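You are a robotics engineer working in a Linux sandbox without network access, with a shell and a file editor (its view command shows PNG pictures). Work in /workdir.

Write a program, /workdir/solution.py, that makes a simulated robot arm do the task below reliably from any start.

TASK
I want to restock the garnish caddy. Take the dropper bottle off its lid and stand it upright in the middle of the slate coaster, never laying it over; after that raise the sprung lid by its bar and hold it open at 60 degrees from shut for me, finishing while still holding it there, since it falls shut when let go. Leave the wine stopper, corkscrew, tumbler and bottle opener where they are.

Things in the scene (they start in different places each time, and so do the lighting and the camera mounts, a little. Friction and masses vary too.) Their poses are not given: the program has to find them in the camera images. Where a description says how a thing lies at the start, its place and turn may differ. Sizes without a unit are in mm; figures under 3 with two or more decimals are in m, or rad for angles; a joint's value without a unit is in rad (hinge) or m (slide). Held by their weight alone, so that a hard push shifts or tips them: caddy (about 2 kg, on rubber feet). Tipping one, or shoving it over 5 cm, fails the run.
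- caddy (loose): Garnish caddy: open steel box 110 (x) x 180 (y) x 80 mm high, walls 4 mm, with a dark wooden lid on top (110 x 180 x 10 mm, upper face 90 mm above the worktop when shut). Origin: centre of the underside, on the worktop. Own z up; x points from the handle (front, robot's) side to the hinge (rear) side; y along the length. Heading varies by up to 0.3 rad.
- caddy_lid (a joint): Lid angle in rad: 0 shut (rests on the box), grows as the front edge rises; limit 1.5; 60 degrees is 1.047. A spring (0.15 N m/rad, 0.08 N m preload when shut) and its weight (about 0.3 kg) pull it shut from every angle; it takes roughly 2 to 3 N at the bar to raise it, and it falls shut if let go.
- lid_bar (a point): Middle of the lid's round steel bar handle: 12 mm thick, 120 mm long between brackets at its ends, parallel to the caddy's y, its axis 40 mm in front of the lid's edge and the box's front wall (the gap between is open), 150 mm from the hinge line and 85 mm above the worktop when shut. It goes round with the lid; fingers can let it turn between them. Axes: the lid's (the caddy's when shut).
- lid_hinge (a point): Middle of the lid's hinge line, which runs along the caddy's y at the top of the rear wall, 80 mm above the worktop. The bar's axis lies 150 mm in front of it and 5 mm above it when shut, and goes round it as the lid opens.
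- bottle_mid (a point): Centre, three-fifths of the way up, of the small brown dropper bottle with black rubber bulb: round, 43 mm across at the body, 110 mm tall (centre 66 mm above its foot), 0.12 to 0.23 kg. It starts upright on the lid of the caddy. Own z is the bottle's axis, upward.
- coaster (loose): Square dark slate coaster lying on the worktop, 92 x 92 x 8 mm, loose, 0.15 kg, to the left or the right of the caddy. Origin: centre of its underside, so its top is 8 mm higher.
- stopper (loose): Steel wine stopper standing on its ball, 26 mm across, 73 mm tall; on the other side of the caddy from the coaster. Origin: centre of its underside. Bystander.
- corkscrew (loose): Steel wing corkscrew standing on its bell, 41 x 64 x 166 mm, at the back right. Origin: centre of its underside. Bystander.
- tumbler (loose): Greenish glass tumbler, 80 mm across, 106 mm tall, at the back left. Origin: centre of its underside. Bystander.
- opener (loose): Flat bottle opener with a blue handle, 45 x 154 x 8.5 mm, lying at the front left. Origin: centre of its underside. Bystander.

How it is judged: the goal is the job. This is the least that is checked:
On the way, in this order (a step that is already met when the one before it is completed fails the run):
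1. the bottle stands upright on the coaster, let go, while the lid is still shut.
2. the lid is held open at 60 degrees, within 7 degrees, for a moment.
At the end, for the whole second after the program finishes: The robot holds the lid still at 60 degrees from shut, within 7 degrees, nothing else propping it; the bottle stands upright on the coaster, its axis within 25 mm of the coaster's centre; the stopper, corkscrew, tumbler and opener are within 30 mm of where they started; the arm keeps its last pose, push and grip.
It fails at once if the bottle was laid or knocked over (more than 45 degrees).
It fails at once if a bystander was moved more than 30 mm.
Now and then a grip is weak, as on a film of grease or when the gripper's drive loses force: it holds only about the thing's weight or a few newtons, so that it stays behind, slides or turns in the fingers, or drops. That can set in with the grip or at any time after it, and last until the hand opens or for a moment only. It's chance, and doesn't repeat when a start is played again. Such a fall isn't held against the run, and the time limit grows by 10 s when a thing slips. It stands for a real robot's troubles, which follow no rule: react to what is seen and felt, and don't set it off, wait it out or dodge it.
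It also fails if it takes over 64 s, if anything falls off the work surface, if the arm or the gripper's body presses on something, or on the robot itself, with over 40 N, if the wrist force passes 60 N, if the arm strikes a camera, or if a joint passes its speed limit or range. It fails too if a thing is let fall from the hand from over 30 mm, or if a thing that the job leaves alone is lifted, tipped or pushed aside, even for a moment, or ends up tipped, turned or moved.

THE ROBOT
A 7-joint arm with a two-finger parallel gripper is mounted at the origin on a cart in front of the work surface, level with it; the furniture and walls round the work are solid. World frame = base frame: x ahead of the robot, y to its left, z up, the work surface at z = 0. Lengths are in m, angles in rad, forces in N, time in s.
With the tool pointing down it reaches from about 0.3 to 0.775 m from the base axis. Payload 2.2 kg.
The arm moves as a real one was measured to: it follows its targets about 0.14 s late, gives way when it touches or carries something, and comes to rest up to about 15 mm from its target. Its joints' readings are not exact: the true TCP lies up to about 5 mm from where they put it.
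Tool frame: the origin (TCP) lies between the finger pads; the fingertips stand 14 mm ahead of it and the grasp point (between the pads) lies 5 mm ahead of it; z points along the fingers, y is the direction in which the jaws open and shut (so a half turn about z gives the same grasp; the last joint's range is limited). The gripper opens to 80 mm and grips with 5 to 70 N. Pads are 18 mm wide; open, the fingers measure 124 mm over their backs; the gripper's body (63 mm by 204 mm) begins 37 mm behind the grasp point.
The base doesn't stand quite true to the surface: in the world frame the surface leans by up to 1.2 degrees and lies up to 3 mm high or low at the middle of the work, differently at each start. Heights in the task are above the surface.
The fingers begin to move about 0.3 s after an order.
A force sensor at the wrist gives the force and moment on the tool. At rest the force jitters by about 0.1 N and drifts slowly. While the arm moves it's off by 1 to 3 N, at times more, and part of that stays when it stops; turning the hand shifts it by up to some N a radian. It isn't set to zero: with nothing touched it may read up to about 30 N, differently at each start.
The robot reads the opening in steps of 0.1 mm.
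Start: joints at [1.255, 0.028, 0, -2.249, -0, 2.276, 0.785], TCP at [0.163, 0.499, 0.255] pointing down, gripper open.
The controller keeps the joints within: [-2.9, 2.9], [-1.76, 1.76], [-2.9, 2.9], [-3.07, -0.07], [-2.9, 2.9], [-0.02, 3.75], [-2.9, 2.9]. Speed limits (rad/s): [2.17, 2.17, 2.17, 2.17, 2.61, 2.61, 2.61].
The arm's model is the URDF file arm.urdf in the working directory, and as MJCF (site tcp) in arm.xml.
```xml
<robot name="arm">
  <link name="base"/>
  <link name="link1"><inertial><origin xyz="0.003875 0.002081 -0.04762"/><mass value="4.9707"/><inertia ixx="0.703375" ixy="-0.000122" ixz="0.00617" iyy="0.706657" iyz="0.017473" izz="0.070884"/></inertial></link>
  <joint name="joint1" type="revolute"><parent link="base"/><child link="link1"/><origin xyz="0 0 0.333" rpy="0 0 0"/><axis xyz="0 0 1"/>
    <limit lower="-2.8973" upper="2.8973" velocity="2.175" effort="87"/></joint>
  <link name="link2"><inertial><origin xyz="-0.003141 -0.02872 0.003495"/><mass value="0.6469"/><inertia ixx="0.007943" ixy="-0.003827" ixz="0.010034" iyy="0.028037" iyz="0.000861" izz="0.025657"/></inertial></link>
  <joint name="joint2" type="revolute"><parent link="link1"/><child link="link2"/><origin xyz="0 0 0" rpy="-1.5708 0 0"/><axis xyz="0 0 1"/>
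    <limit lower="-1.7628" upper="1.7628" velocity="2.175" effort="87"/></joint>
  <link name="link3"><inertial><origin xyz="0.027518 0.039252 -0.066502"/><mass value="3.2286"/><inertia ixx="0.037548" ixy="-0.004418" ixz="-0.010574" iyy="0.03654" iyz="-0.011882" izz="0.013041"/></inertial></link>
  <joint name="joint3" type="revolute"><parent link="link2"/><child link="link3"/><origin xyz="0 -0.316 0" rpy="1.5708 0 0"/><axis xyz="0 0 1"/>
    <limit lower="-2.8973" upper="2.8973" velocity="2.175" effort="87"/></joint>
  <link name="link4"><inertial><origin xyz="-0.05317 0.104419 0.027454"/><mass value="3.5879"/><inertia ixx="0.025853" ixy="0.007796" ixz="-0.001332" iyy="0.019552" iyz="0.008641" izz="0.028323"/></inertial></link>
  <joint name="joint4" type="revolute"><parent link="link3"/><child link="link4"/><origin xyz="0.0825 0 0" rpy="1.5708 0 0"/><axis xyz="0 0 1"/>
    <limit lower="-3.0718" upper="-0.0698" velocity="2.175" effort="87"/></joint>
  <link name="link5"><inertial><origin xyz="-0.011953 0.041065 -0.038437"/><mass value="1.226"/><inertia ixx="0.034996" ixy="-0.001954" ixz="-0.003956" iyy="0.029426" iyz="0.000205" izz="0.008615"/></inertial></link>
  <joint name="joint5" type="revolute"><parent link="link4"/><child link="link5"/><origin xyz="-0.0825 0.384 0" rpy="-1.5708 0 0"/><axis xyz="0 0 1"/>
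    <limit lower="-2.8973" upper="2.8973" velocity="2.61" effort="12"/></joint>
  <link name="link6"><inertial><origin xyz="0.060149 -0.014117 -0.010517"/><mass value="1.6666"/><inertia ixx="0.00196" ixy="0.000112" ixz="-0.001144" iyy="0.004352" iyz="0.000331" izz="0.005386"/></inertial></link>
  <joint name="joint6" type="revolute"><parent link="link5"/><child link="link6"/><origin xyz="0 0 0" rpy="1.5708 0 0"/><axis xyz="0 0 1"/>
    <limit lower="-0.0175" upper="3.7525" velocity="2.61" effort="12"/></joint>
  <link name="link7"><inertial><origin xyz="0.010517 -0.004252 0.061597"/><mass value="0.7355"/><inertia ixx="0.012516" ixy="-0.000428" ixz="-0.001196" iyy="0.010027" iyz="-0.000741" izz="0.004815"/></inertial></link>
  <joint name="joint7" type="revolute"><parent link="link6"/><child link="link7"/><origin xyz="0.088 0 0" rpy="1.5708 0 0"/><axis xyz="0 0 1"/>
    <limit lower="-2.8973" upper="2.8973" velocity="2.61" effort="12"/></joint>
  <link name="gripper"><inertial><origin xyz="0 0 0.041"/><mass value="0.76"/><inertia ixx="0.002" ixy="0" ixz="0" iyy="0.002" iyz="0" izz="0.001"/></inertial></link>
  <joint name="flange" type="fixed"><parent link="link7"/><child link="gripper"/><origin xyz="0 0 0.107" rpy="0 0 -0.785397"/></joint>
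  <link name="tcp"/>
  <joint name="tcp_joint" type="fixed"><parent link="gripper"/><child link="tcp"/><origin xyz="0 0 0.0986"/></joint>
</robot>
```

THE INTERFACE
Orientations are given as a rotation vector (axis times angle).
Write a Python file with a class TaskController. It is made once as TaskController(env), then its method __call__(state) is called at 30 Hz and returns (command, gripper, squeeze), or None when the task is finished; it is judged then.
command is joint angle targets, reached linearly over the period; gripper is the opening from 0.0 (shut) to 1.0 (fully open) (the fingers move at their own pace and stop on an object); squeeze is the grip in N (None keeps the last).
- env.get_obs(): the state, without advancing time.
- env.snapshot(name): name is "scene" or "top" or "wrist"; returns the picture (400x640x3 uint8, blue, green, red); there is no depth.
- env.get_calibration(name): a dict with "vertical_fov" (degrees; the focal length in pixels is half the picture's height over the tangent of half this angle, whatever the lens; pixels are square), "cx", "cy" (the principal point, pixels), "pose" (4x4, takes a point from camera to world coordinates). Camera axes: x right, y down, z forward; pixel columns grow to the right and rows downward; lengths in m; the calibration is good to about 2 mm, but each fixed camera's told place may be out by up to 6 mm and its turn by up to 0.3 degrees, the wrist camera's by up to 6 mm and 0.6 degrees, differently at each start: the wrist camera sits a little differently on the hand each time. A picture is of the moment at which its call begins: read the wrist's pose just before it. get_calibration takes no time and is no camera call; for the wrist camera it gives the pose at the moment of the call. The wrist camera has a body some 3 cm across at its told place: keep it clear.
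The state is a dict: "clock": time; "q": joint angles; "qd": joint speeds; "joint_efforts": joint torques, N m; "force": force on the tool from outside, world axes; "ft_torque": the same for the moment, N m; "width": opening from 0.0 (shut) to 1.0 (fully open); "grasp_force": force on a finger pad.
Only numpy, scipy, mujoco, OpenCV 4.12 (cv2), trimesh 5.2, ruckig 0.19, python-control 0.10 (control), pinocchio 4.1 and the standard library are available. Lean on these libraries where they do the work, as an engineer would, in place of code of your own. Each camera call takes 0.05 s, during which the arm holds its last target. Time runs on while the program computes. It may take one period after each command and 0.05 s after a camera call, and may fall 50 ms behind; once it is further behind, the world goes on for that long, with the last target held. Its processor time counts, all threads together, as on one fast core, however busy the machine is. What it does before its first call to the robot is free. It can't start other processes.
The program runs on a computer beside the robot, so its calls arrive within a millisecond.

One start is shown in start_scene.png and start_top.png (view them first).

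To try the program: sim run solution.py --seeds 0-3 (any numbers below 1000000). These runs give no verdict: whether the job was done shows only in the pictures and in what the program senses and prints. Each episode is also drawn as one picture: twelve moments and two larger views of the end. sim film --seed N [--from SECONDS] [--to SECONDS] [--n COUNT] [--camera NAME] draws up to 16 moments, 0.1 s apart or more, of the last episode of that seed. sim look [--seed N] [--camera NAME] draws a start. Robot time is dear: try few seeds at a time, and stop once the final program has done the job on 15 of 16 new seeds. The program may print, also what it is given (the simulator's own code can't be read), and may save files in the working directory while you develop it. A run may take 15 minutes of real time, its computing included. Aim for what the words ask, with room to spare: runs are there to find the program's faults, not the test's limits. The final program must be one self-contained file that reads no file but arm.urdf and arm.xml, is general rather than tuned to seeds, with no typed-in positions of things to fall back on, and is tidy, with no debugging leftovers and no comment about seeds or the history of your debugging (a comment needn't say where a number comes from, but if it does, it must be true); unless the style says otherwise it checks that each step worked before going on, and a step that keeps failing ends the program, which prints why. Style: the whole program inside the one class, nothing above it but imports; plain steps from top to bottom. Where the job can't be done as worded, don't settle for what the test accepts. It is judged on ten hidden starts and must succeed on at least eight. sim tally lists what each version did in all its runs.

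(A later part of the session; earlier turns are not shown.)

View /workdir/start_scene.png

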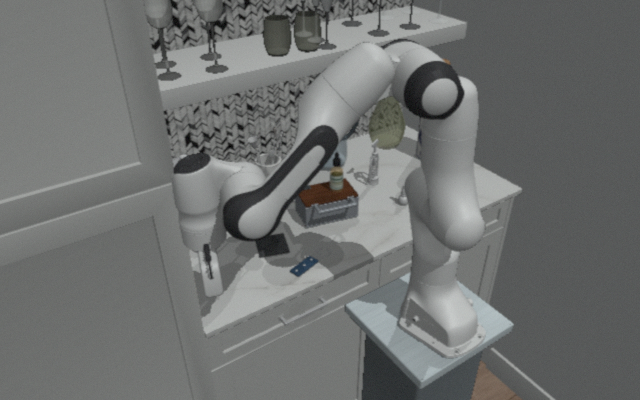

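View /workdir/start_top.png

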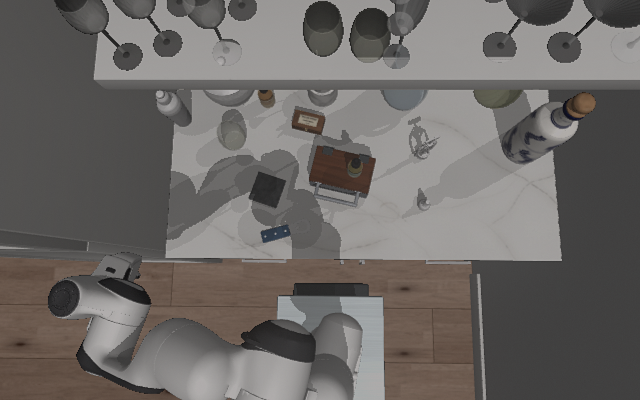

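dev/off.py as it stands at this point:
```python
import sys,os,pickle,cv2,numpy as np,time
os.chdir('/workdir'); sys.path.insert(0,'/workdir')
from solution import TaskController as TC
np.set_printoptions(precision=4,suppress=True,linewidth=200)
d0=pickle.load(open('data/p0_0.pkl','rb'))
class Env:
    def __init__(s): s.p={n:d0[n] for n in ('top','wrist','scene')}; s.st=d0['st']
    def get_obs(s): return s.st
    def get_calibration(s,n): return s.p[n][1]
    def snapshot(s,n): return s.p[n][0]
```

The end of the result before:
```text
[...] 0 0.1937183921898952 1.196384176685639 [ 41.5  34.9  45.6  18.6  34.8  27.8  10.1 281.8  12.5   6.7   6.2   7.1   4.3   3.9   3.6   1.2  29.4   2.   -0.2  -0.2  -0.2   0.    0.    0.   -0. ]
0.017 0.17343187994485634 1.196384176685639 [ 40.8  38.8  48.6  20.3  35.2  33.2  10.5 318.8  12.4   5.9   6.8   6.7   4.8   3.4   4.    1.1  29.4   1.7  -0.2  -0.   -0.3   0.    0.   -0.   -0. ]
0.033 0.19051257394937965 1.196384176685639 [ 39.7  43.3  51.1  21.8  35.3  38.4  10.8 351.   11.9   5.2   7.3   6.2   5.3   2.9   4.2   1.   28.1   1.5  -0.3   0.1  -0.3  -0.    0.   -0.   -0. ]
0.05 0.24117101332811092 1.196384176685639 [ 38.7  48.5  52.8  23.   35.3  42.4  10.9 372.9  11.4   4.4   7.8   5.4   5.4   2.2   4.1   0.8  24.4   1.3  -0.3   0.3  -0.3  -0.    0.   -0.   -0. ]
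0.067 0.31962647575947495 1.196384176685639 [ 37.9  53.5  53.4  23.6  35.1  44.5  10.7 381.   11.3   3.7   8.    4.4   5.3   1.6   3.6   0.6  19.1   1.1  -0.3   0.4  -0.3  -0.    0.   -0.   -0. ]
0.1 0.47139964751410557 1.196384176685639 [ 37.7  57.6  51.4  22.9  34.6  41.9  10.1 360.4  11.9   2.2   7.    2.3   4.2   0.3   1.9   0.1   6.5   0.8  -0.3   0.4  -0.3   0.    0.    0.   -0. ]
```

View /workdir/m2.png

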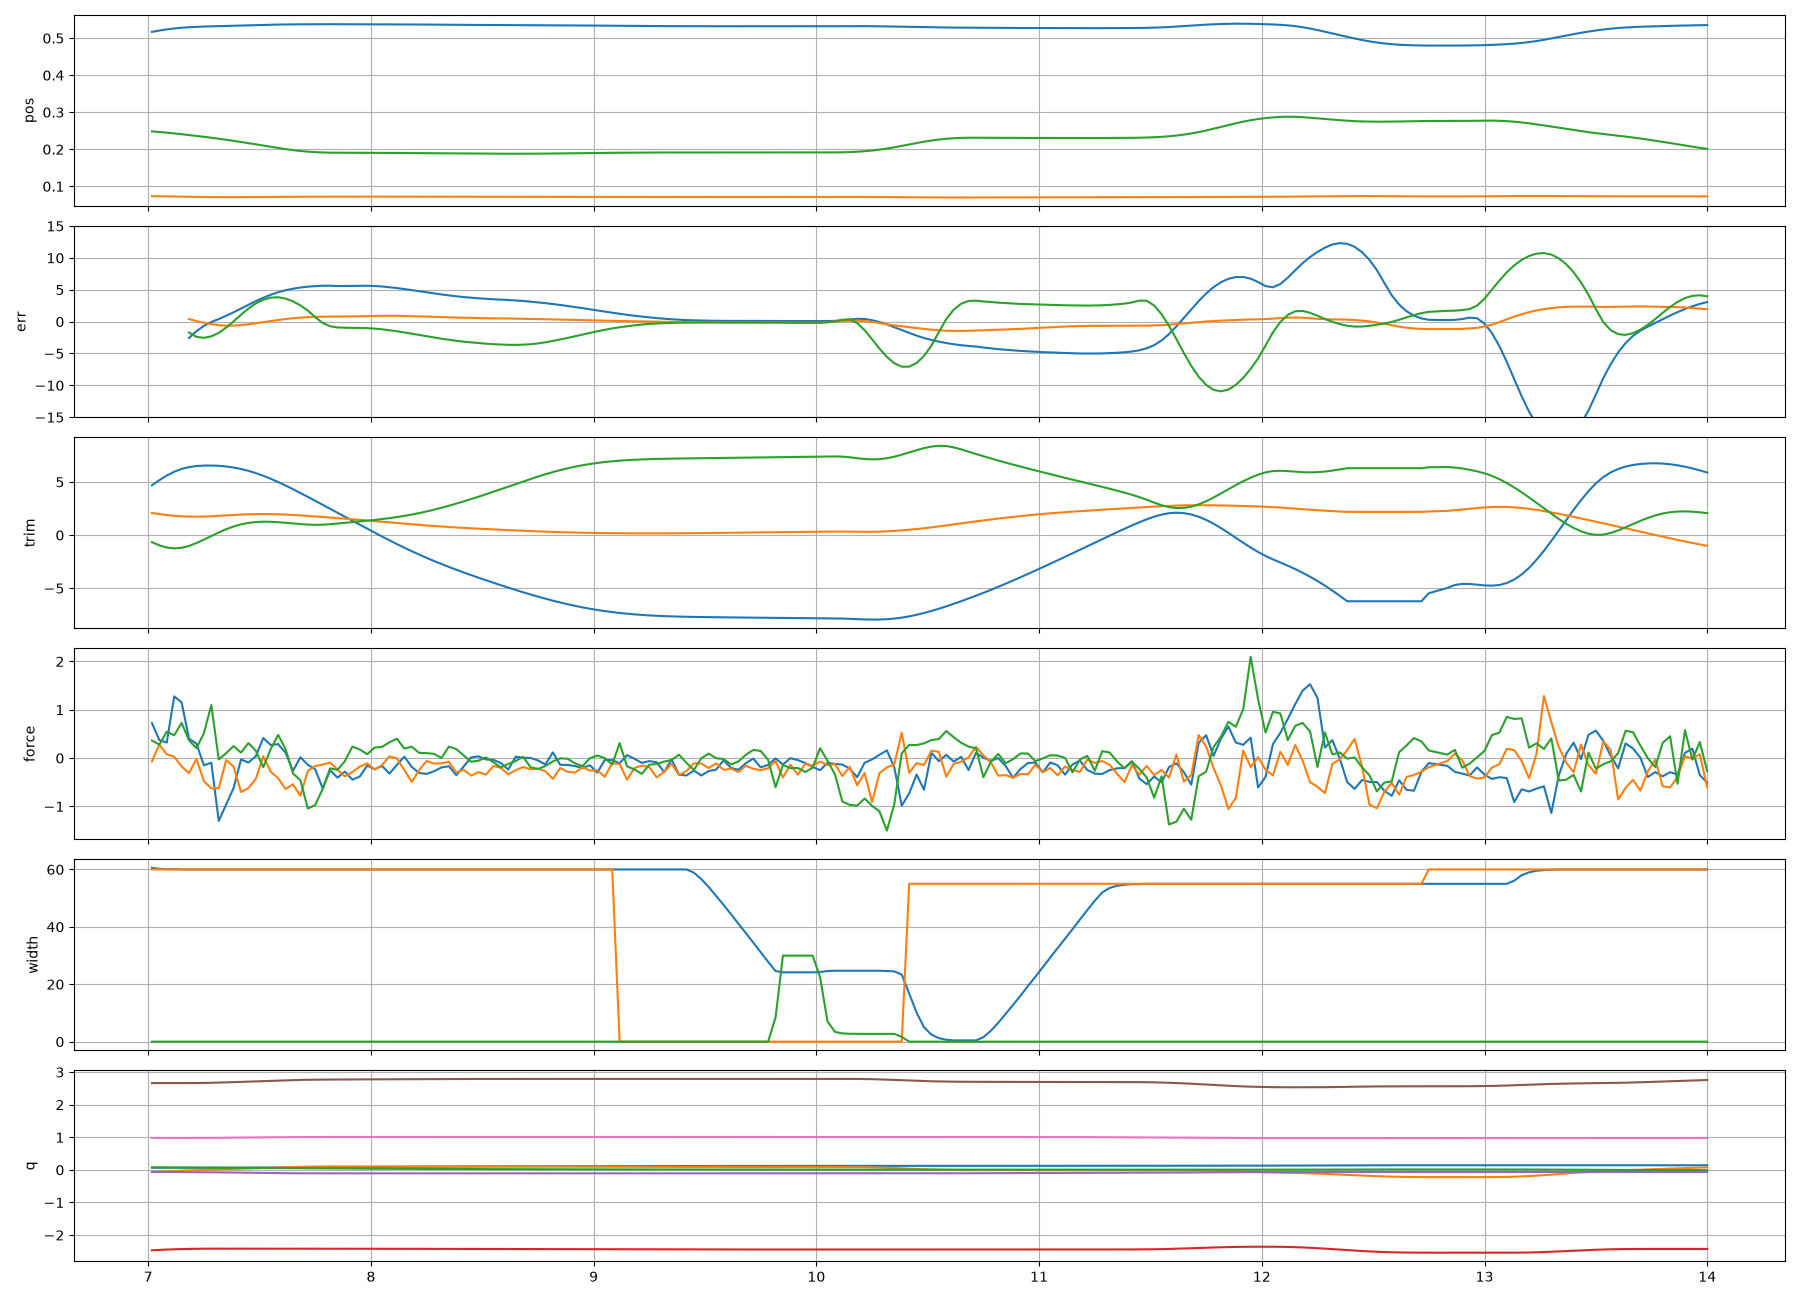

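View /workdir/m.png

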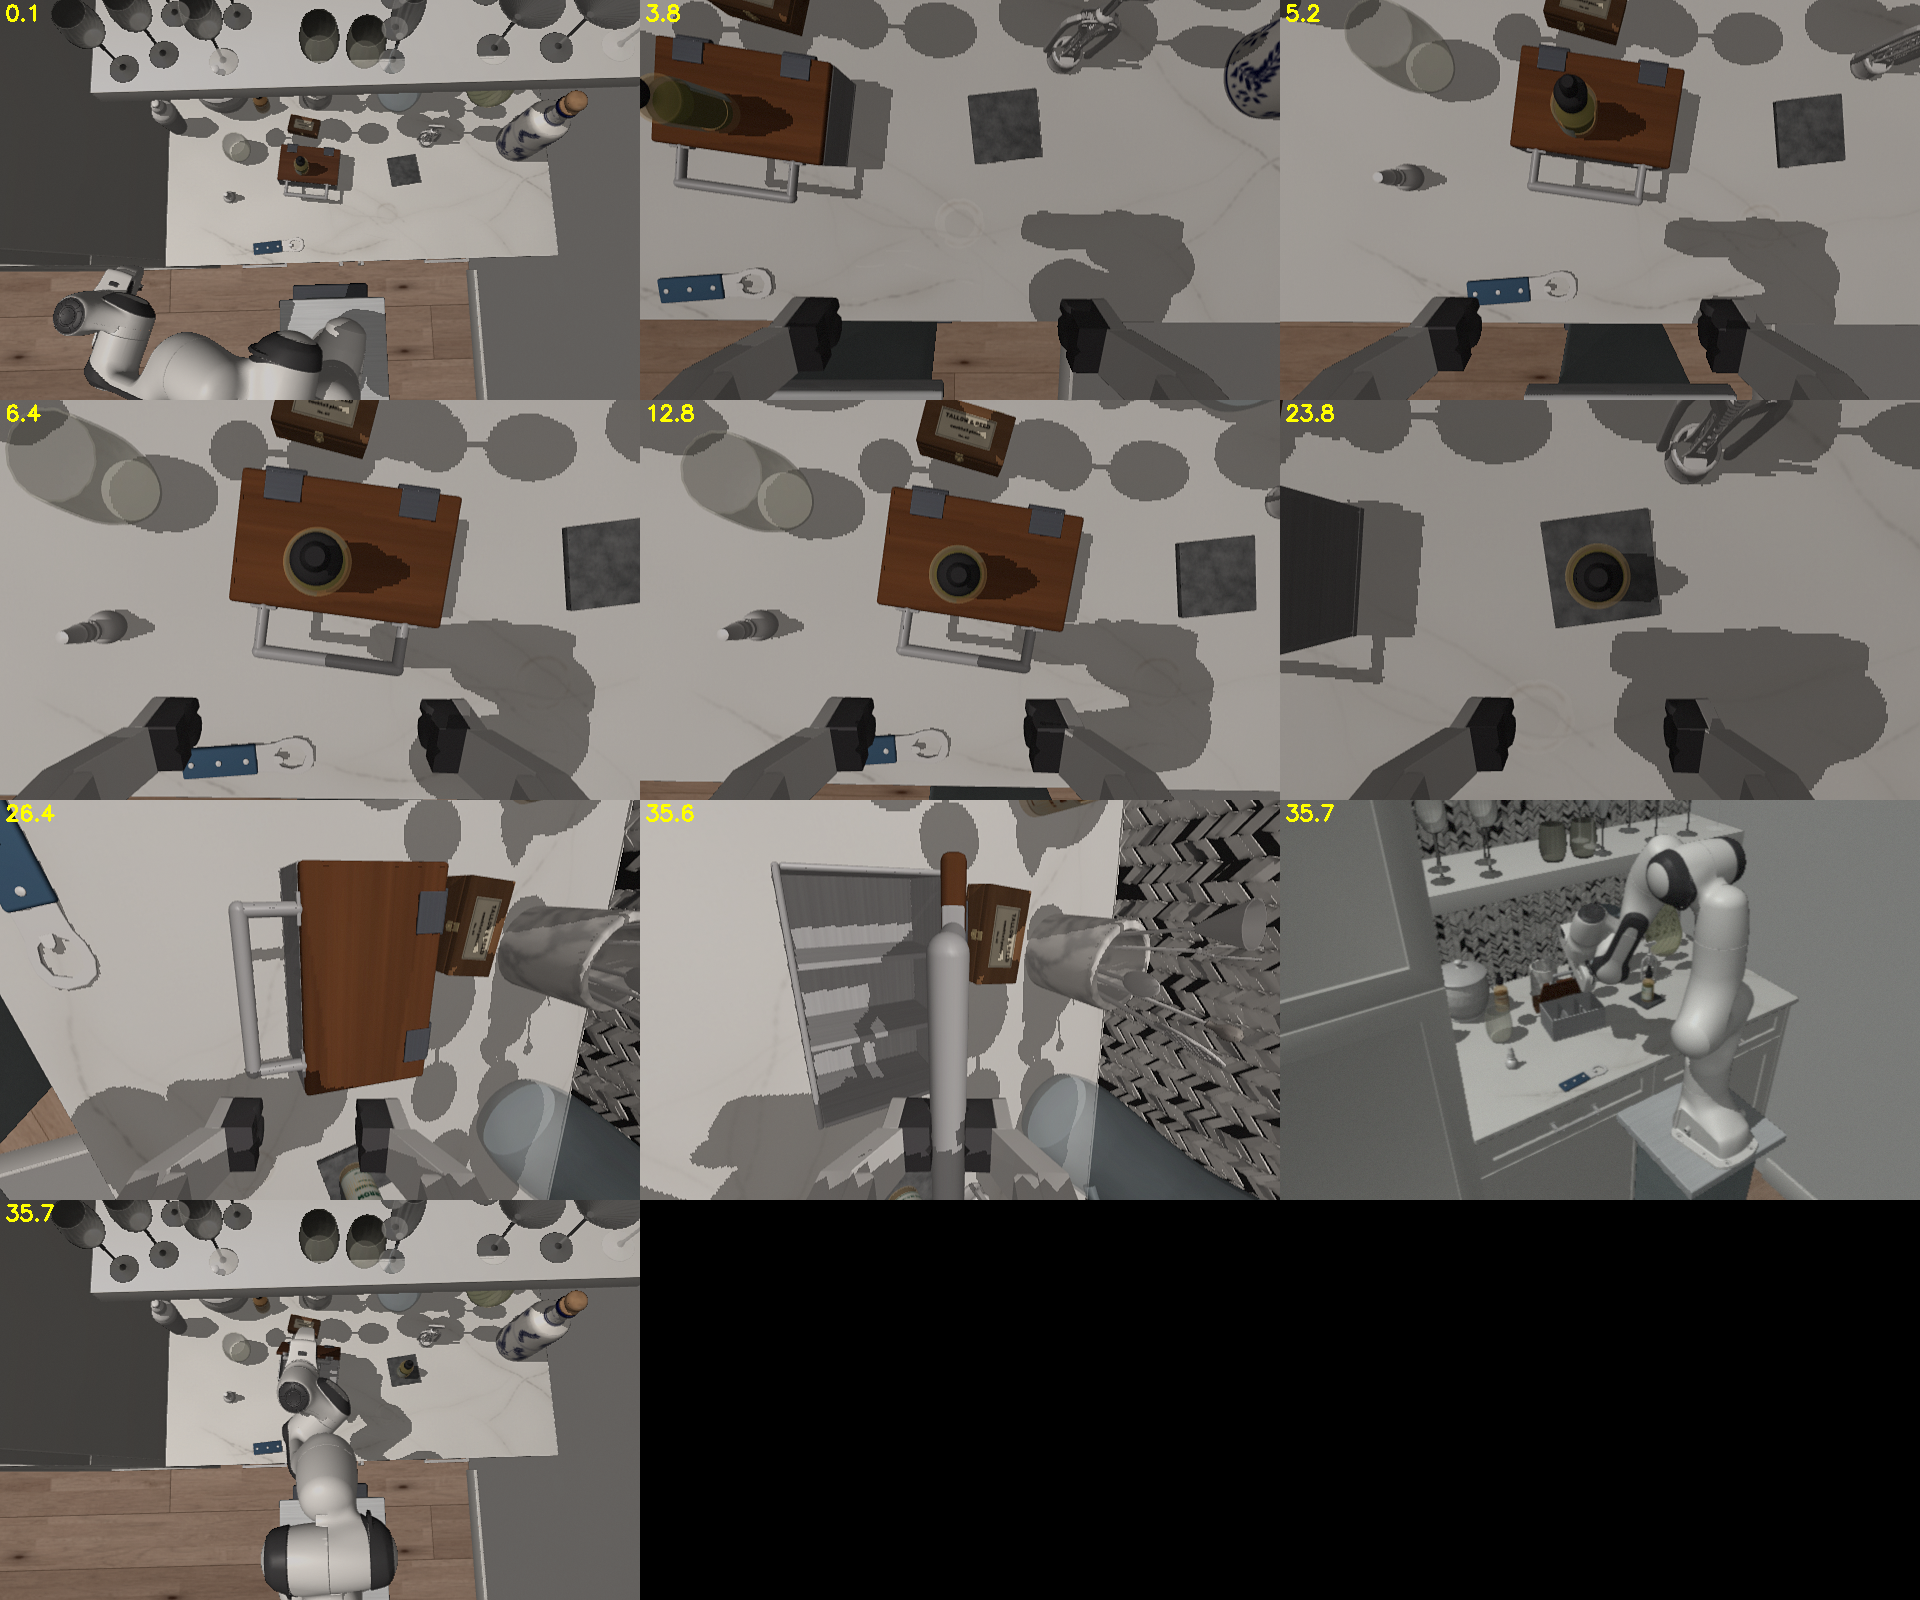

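```bash
cd /workdir/dev; cat > armsim.py <<'E'
from off import *
import mujoco
KQ=np.array([40,30,50,25,35,25,10.]);KD=np.array([6,6.5,6.5,4.8,3.4,3.8,1.1]);KX=np.array([380]*3+[14]*3);KXD=np.array([32]*3+[1.8]*3)
class Sim(Env):
    def __init__(s,fr,q0=None):
        Env.__init__(s); s.m=mujoco.MjModel.from_xml_path('arm.xml'); s.m.opt.timestep=1/480; s.m.opt.gravity[:]=0; s.m.dof_frictionloss[:]=fr
        s.m.dof_solimp[:,:2]=.99; s.m.dof_solref[:,0]=.005
        s.d=mujoco.MjData(s.m); s.d.qpos[:]=d0['st']['q'] if q0 is None else q0; s.u=s.d.qpos.copy(); s.buf=[s.u]*6; s.F=np.zeros(3); s.ext=None; s.w=1.; mujoco.mj_forward(s.m,s.d)
    def get_obs(s): return dict(q=s.d.qpos.copy(),qd=s.d.qvel.copy(),force=s.F+np.random.randn(3)*.4,width=s.w,clock=s.d.time,grasp_force=30.)
    def go(s,u):
        J=np.zeros((6,7))
        for i in range(16):
            s.buf.append(s.u+(u-s.u)*(i+1)/16); t=s.buf.pop(0); mujoco.mj_jacSite(s.m,s.d,J[:3],J[3:],0); e=t-s.d.qpos; v=s.d.qvel
            if s.ext: s.F=s.ext(s.d.site_xpos[0]+.005*s.d.site_xmat[0][2::3],J[:3]@v)
            s.d.qfrc_applied[:]=KQ*e-KD*v+J.T@(KX*(J@e)-KXD*(J@v))+J[:3].T@s.F; mujoco.mj_step(s.m,s.d)
        s.u=u.copy()
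if __name__=='__main__':
    from scipy.optimize import least_squares
    l,p=pickle.load(open('data/r_001.pkl','rb')); l=l[:660]
    def res(f):
        s=Sim(np.abs(f)); r=[]
        for i,x in enumerate(l[:-1]):
            r.append(s.d.qpos-x[0]['q'])
            for k in range(max(1,round((l[i+1][0]['clock']-x[0]['clock'])*30))): s.go(x[1])
        return np.ravel(r)
    r=least_squares(res,[.8,.8,.8,.8,.6,.5,.3],diff_step=.03,max_nfev=6);print(r.x,r.fun.reshape(-1,7).std(0))
E
python3 armsim.py
cat > t8.py <<'E'
from off import *
from types import SimpleNamespace as NS
# lid silhouette model: which edge height makes all the views agree
for k in (0,1):
  l,p=pickle.load(open('data/r_%03d.pkl'%k,'rb')); e=Env(); e.p['wrist']=p[0][1:3]; c=TC(e); c.calibrate_wrist_camera()
  for depth,shrink in ((.01,0),(.004,0),(.0,0)):
    print(depth,shrink)
    for x in p[3:-3]:
        e.p['wrist']=x[1:3]; v=c.picture('wrist')
        if abs(v.eye[1]-.05)<.12: print('  ',x[3]['clock'],*c.fit_prism(v,4*c.redness(v),c.rectangle(np.array(c.LID_SIZE)-shrink),depth,np.array([.543,.052,.084,-.12]),[0,1,2,3]))
cv2.imwrite('m.png',np.hstack([cv2.resize(cv2.convertScaleAbs(im,alpha=1.8),None,fx=6,fy=6,interpolation=cv2.INTER_NEAREST) for im in (p[-3][1][30:130,260:340],p[-4][1][50:150,270:350],p[-3][1][290:390,230:350])]))
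E
python3 t8.py
```

View /workdir/m.png

```text
[1.1433 1.4276 0.6204 0.8816 0.8649 0.1332 0.3898] [0.0017 0.0036 0.0016 0.0031 0.0024 0.0055 0.0034]
mount (array([ 4.8038, -1.4501,  0.9008]), np.float64(0.007398327944884422), np.float64(1.0))
0.01 0
   5.25 [ 0.5465  0.0519  0.0844 -0.1298] 0.9375
   6.3667 [ 0.5462  0.0521  0.0855 -0.1314] 0.925
   12.75 [ 0.5462  0.0518  0.0854 -0.1308] 0.9375
   26.4167 [ 0.5481  0.0513  0.0854 -0.1326] 0.8875
0.004 0
   5.25 [ 0.5462  0.0519  0.0847 -0.1306] 0.9375
   6.3667 [ 0.5462  0.0521  0.0855 -0.1314] 0.925
   12.75 [ 0.5462  0.0518  0.0854 -0.1308] 0.9375
   26.4167 [ 0.5471  0.0514  0.0857 -0.1318] 0.9125
0.0 0
   5.25 [ 0.546   0.0519  0.0849 -0.1316] 0.9375
   6.3667 [ 0.5462  0.0521  0.0855 -0.1314] 0.925
   12.75 [ 0.5462  0.0518  0.0854 -0.1308] 0.9375
   26.4167 [ 0.5462  0.0515  0.0856 -0.1313] 0.7625
mount (array([2.4571, 3.6711, 2.4746]), np.float64(-0.0033755705439740785), np.float64(1.0))
0.01 0
   4.0833 [ 0.5411  0.0521  0.0827 -0.1079] 0.875
   5.2 [ 0.5402  0.0524  0.0837 -0.1061] 0.9625
   18.7333 [ 0.5427  0.0509  0.0819 -0.1068] 0.675
   26.15 [ 0.5424  0.0509  0.0828 -0.1061] 0.7625
0.004 0
   4.0833 [ 0.5407  0.0522  0.0825 -0.1084] 0.9375
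   5.2 [ 0.5402  0.0524  0.0837 -0.1061] 0.9625
   18.7333 [ 0.5412  0.0509  0.084  -0.1069] 0.775
   26.15 [ 0.5412  0.0509  0.0843 -0.1073] 0.85
0.0 0
   4.0833 [ 0.5404  0.0522  0.0826 -0.107 ] 0.9375
   5.2 [ 0.5402  0.0524  0.0837 -0.1061] 0.9625
   18.7333 [ 0.5405  0.051   0.0846 -0.1061] 0.8125
   26.15 [ 0.5405  0.051   0.0849 -0.1062] 0.8375
```

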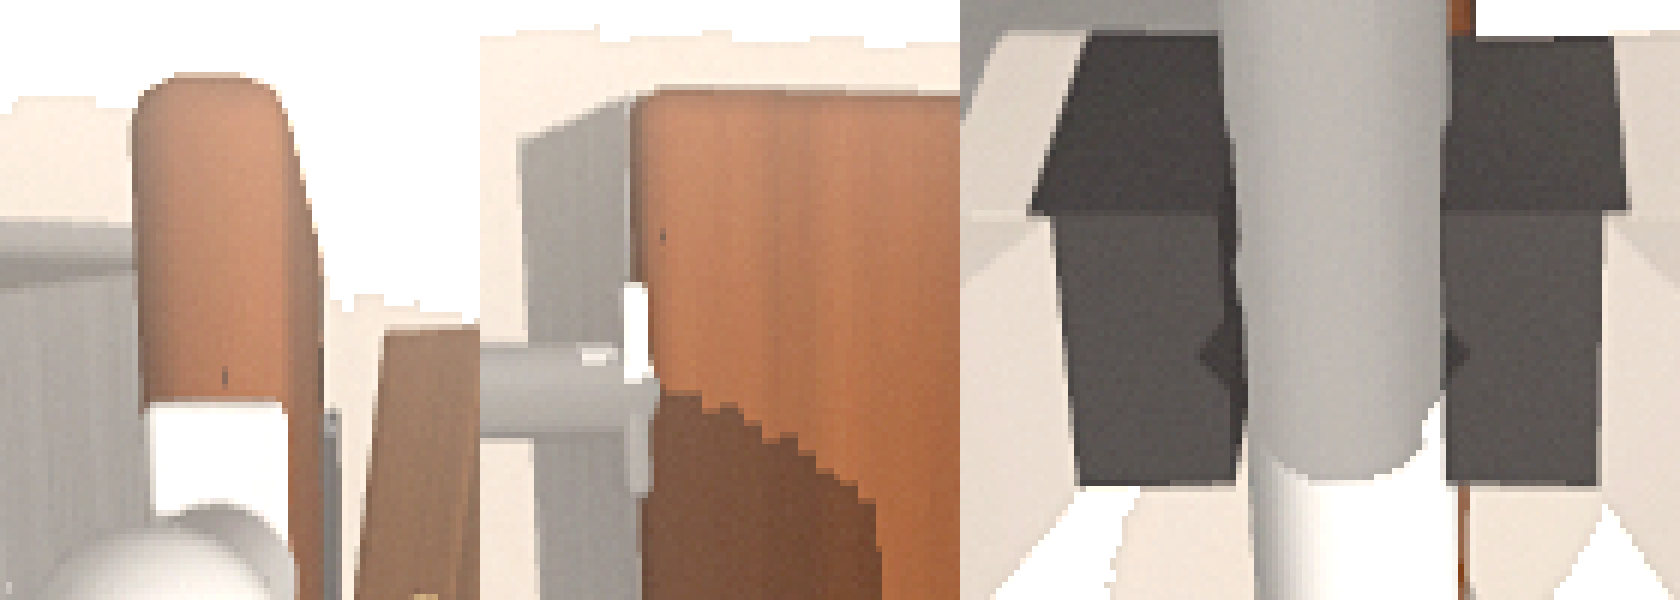

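```bash
cd /workdir/dev; cat > tune.py <<'E'
from armsim import *
from collections import deque
from scipy.spatial.transform import Rotation
import itertools
FR=np.array([1.14,1.43,.7,.9,.86,.25,.39])
def make(N,KP,KI,KF,RELAX):
    class C(TC):
        def __init__(s,e): TC.__init__(s,e); s.recent=deque([(s.pos,s.rot)],maxlen=N)
        def step(s,pos,rot,along=None):
            error=s.pose_error(*s.recent[0])
            if along is not None:
                push=s.force()-s.no_load; push-=along*(push@along)
                error[:3]=along*(error[:3]@along)+KF*push
            limit=np.repeat([.03,.08],3); s.trim=np.clip(s.trim+KI*s.DT*error,-limit,limit); t=s.trim+KP*error
            s.pos,s.rot=np.array(pos,float),rot; s.recent.append((s.pos,rot))
            s.solve_joints(s.pos+t[:3],Rotation.from_rotvec(t[3:]).as_matrix()@rot); yield
        def solve_joints(self,pos,rot):
            q,jac=self.q.copy(),np.zeros((6,7))
            for _ in range(2):
                error=self.pose_error(pos,rot,q); mujoco.mj_comPos(self.model,self.data); mujoco.mj_jacSite(self.model,self.data,jac[:3],jac[3:],0)
                q+=jac.T@np.linalg.solve(jac@jac.T+1e-4*np.eye(6),error)
            self.q=q
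        def holds_bar(s): return True
        def picture(s,n): pass
        def job(s):
            s.R=[]
            def mv(p,r,sp=.25,tag=False):
                a=s.pos.copy(); u=(np.array(p)-a)/np.linalg.norm(np.array(p)-a); m=0
                for _ in s.move(p,r,sp):
                    e=s.grasp_pose()[0]-a; m=max(m,np.linalg.norm(e-u*(e@u))); yield
                if tag:
                    t=s.state['clock']; o=0
                    for _ in s.settle(): o=max(o,(s.grasp_pose()[0]-p)@u); yield
                    s.R.append((m*1e3,o*1e3,s.state['clock']-t,np.linalg.norm(s.pose_error(s.pos,s.rot)[:3])*1e3))
            h=s.hand(0)
            for b,c in (((.54,.05),(.48,.33)),((.48,-.1),(.4,-.3))):
                yield from mv([.42,b[1],.33],h); yield from mv([b[0]-.05,b[1],.25],h); yield from s.wait(.35)
                yield from mv([*b,.245],h); yield from mv([*b,.193],h,.08,True); yield from mv([*b,.23],h,.12); yield from mv([*c,.23],h,.3); yield from mv([*c,.13],h,.2,True); yield from mv([*c,.24],h)
                lid=np.array([*b,.09,-.1]); r=s.bar_hand(lid,0); g=s.bar_at(lid,0)
                yield from mv(g+[.02,0,.13],r); yield from mv(g-.035*r[:,2],r,.25,True); yield from mv(g,r,.06,True)
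                H=lid[:3]+[.055*np.cos(.1)+.002,-.055*np.sin(.1),-.01]; ey=np.array([np.sin(.1),np.cos(.1),0]); Fs=[]
                def ext(p,v):
                    d=p-H; y=d@ey; d=d-y*ey; n=d/np.linalg.norm(d); f=-n*(8000*(np.linalg.norm(d)-.150)+50*(v@n))-ey*(8000*y+50*(v@ey)); Fs.append(np.linalg.norm(f)); return f-3*np.cross(ey,n)
                s.no_load=np.zeros(3); s.env.ext=ext
                for i in range(15): yield from s.step(s.pos,s.rot,s.UP)
                Fs.clear(); yield from s.raise_lid(lid); s.Fm.append(np.round([np.percentile(Fs,97),np.mean(Fs),Fs[-1]],1)); s.env.ext=None; s.env.F*=0; s.hold_here()
        Fm=[]
    return C
import io,contextlib
for prm in [(6,0,2,.0006,0),(7,0,3,.0006,0),(7,1,3,.0006,0),(7,1,6,.0004,0),(6,1,6,.0006,0),(7,1.5,8,.0004,0),(7,2,8,.0003,0),(6,2,10,.0003,0),(7,3,12,.0002,0)]:
    e=Sim(FR); c=make(*prm)(e)
    with contextlib.redirect_stdout(io.StringIO()):
        while (r:=c(e.get_obs())) is not None: e.go(r[0])
    print(prm,'dev/over/time/err mean',np.mean(c.R,0).round(1),'max',np.max(c.R,0).round(1),c.Fm,round(e.d.time,1))
E
python3 tune.py
```

```text
(6, 0, 2, 0.0006, 0) dev/over/time/err mean [12.9  1.6  1.3  2.1] max [23.2  3.2  1.5  3.7] [array([9.2, 2.7, 0.5]), array([11.8,  3.7,  1.6])] 41.6
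(7, 0, 3, 0.0006, 0) dev/over/time/err mean [18.4  0.4  1.   0.9] max [36.9  0.8  1.3  1.2] [array([8.5, 2.7, 0.9]), array([9.9, 3.9, 0.6])] 39.3
(7, 1, 3, 0.0006, 0) dev/over/time/err mean [15.8  0.4  1.2  1.4] max [24.3  0.9  1.5  3.1] [array([5.9, 2. , 0.5]), array([5.3, 2.4, 0.7])] 41.1
(7, 1, 6, 0.0004, 0) dev/over/time/err mean [16.8  2.2  1.   0.7] max [25.   3.8  1.4  1.3] [array([6.4, 1.8, 0.3]), array([6.4, 2.3, 0.4])] 39.2
(6, 1, 6, 0.0006, 0) dev/over/time/err mean [13.6  3.2  1.   1. ] max [21.1  5.3  1.5  1.8] [array([5.5, 1.6, 0.2]), array([10.2,  3.1,  1. ])] 39.2
(7, 1.5, 8, 0.0004, 0) dev/over/time/err mean [18.2  5.3  0.9  0.7] max [30.4 25.8  1.5  1. ] [array([5.3, 2. , 0.9]), array([6. , 1.8, 0.4])] 38.6
(7, 2, 8, 0.0003, 0) dev/over/time/err mean [15.3 31.8  0.8 78.5] max [ 24.3 245.1   1.5 622.2] [array([5.4, 1.8, 0.3]), array([2303641.2, 1820121.5,    5794.9])] 0.0
(6, 2, 10, 0.0003, 0) dev/over/time/err mean [11.9 14.   0.8 32.1] max [ 29.1  92.1   1.5 252.4] [array([5.7, 2.1, 0.7]), array([6696.2, 3920.3, 3107.6])] 38.0
(7, 3, 12, 0.0002, 0) dev/over/time/err mean [749.1 422.1  -1.  708. ] max [1026.4  714.1    1.5 1168.9] [array([8281.7, 4691.8, 3873.2]), array([3386186.5, 2142570.1,    5794.9])] 0.0
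WARNING: Nan, Inf or huge value in QACC at DOF 0. The simulation is unstable. Time = 36.5646.

WARNING: Nan, Inf or huge value in QACC at DOF 3. The simulation is unstable. Time = 10.5354.
```

```bash
cd /workdir/dev; python3 - <<'E'
s=open('tune.py').read()
s=s.replace("            self.q=q\n","""            dq=q-self.q; self.q=q; self.z=np.clip(getattr(self,'z',0)+dq/RELAX[2],-1,1)
            K=np.diag(KQ)+jac.T@(KX[:,None]*jac); self.ff=np.linalg.solve(K,RELAX[0]*FR*self.z)+RELAX[1]*dq/self.DT
""").replace("e.go(r[0])","e.go(r[0]+c.ff)").replace("        Fm=[]","        Fm=[]; ff=0")
i=s.index('for prm in'); j=s.index('\n',i)
s=s[:i]+"for k,prm in [(k,p) for p in [(6,0,3,.0006,(.8,0,.003)),(6,.5,3,.0006,(.8,0,.003)),(6,.5,3,.0004,(.7,0,.001)),(3,0,3,.0006,(.8,.1,.003)),(3,.5,3,.0004,(.7,.1,.003)),(3,0,2,.0006,(.8,.1,.001)),(6,0,2,.0006,(.8,0,.001))] for k in (1,.7,1.3)]:"+s[j:]
s=s.replace("Sim(FR)","Sim(FR*k)").replace("print(prm,","print(k,prm,")
open('tune2.py','w').write(s)
E
python3 tune2.py
```

```text
1 (6, 0, 3, 0.0006, (0.8, 0, 0.003)) dev/over/time/err mean [12.9  1.   1.   0.7] max [22.7  3.3  1.5  1.1] [array([2.5, 0.9, 0.2]), array([3.7, 1.4, 0.4])] 39.6
0.7 (6, 0, 3, 0.0006, (0.8, 0, 0.003)) dev/over/time/err mean [12.6  0.8  0.9  0.9] max [22.2  2.9  1.3  1.5] [array([1.5, 0.6, 0.3]), array([2.6, 0.8, 0.1])] 38.9
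1.3 (6, 0, 3, 0.0006, (0.8, 0, 0.003)) dev/over/time/err mean [13.5  1.1  1.2  1. ] max [23.3  2.8  1.5  1.7] [array([5.5, 1.5, 0.1]), array([6.4, 2.3, 0.4])] 41.1
1 (6, 0.5, 3, 0.0006, (0.8, 0, 0.003)) dev/over/time/err mean [11.5  0.8  0.8  1. ] max [18.4  2.4  1.3  1.3] [array([2.6, 0.9, 0.1]), array([3.4, 1.1, 0.3])] 37.7
0.7 (6, 0.5, 3, 0.0006, (0.8, 0, 0.003)) dev/over/time/err mean [11.2  0.8  0.7  1. ] max [17.9  2.   1.1  1.4] [array([3. , 1.1, 1.7]), array([2. , 0.7, 0.2])] 37.0
1.3 (6, 0.5, 3, 0.0006, (0.8, 0, 0.003)) dev/over/time/err mean [12.2  0.6  0.9  1. ] max [18.6  2.1  1.5  1.3] [array([4.8, 1.4, 0.3]), array([5.1, 1.9, 0.7])] 38.8
1 (6, 0.5, 3, 0.0004, (0.7, 0, 0.001)) dev/over/time/err mean [11.7  0.4  0.8  0.9] max [18.4  1.2  1.3  1.3] [array([3.4, 1.1, 0.3]), array([4. , 1.4, 0.3])] 37.7
0.7 (6, 0.5, 3, 0.0004, (0.7, 0, 0.001)) dev/over/time/err mean [11.3  0.4  0.6  0.9] max [18.   1.1  1.   1.2] [array([1.7, 0.6, 0.2]), array([2.5, 0.8, 0.1])] 36.1
1.3 (6, 0.5, 3, 0.0004, (0.7, 0, 0.001)) dev/over/time/err mean [12.4  0.4  0.9  0.9] max [18.6  1.   1.5  1.4] [array([5.5, 1.8, 0.6]), array([6.7, 2.3, 0.3])] 38.5
1 (3, 0, 3, 0.0006, (0.8, 0.1, 0.003)) dev/over/time/err mean [5.8 3.2 0.9 0.8] max [8.3 6.6 1.2 1.2] [array([2.5, 0.7, 0.1]), array([3.7, 1.1, 0.3])] 38.9
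0.7 (3, 0, 3, 0.0006, (0.8, 0.1, 0.003)) dev/over/time/err mean [5.5 3.  0.9 1. ] max [9.  6.5 1.1 1.3] [array([2.6, 0.6, 0.4]), array([3.2, 0.8, 0.1])] 38.5
1.3 (3, 0, 3, 0.0006, (0.8, 0.1, 0.003)) dev/over/time/err mean [6.4 3.4 0.9 0.9] max [9.8 7.2 1.1 1.3] [array([4.7, 1.3, 0.3]), array([6.5, 1.8, 0.5])] 38.3
1 (3, 0.5, 3, 0.0004, (0.7, 0.1, 0.003)) dev/over/time/err mean [4.7 2.3 0.8 1.2] max [6.9 4.5 1.4 1.4] [array([2.9, 1. , 0.4]), array([4.3, 1.2, 0.4])] 37.4
0.7 (3, 0.5, 3, 0.0004, (0.7, 0.1, 0.003)) dev/over/time/err mean [4.5 2.4 0.7 0.9] max [6.4 4.4 1.1 1.2] [array([1.7, 0.6, 0.4]), array([3.2, 0.9, 0.1])] 36.6
1.3 (3, 0.5, 3, 0.0004, (0.7, 0.1, 0.003)) dev/over/time/err mean [4.9 2.1 0.9 1.2] max [8.1 4.6 1.2 1.5] [array([5. , 1.6, 0.5]), array([6.3, 2. , 0.9])] 38.3
1 (3, 0, 2, 0.0006, (0.8, 0.1, 0.001)) dev/over/time/err mean [6.3 3.5 0.9 1.1] max [10.   7.7  1.4  1.3] [array([2.5, 0.8, 0.3]), array([3.3, 1. , 0.3])] 38.9
0.7 (3, 0, 2, 0.0006, (0.8, 0.1, 0.001)) dev/over/time/err mean [6.2 3.3 0.9 0.8] max [11.4  7.8  1.2  1.4] [array([1.9, 0.7, 0.7]), array([2.3, 0.9, 0.7])] 38.8
1.3 (3, 0, 2, 0.0006, (0.8, 0.1, 0.001)) dev/over/time/err mean [6.7 3.2 1.1 1.2] max [9.3 7.9 1.5 1.3] [array([5.1, 1.5, 0.6]), array([4.7, 1.6, 0.4])] 40.5
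1 (6, 0, 2, 0.0006, (0.8, 0, 0.001)) dev/over/time/err mean [11.8  0.8  1.   0.9] max [20.   2.4  1.4  1.2] [array([2.6, 1.1, 0.4]), array([3.3, 1.3, 0.7])] 39.6
0.7 (6, 0, 2, 0.0006, (0.8, 0, 0.001)) dev/over/time/err mean [11.3  0.9  0.8  0.7] max [19.4  2.7  1.1  1.1] [array([2.6, 0.8, 0.4]), array([1.9, 0.6, 0.1])] 37.7
1.3 (6, 0, 2, 0.0006, (0.8, 0, 0.001)) dev/over/time/err mean [12.1  0.6  1.1  1.2] max [21.2  1.9  1.5  1.8] [array([5.4, 1.9, 0.7]), array([5.2, 2. , 0.4])] 40.3
```

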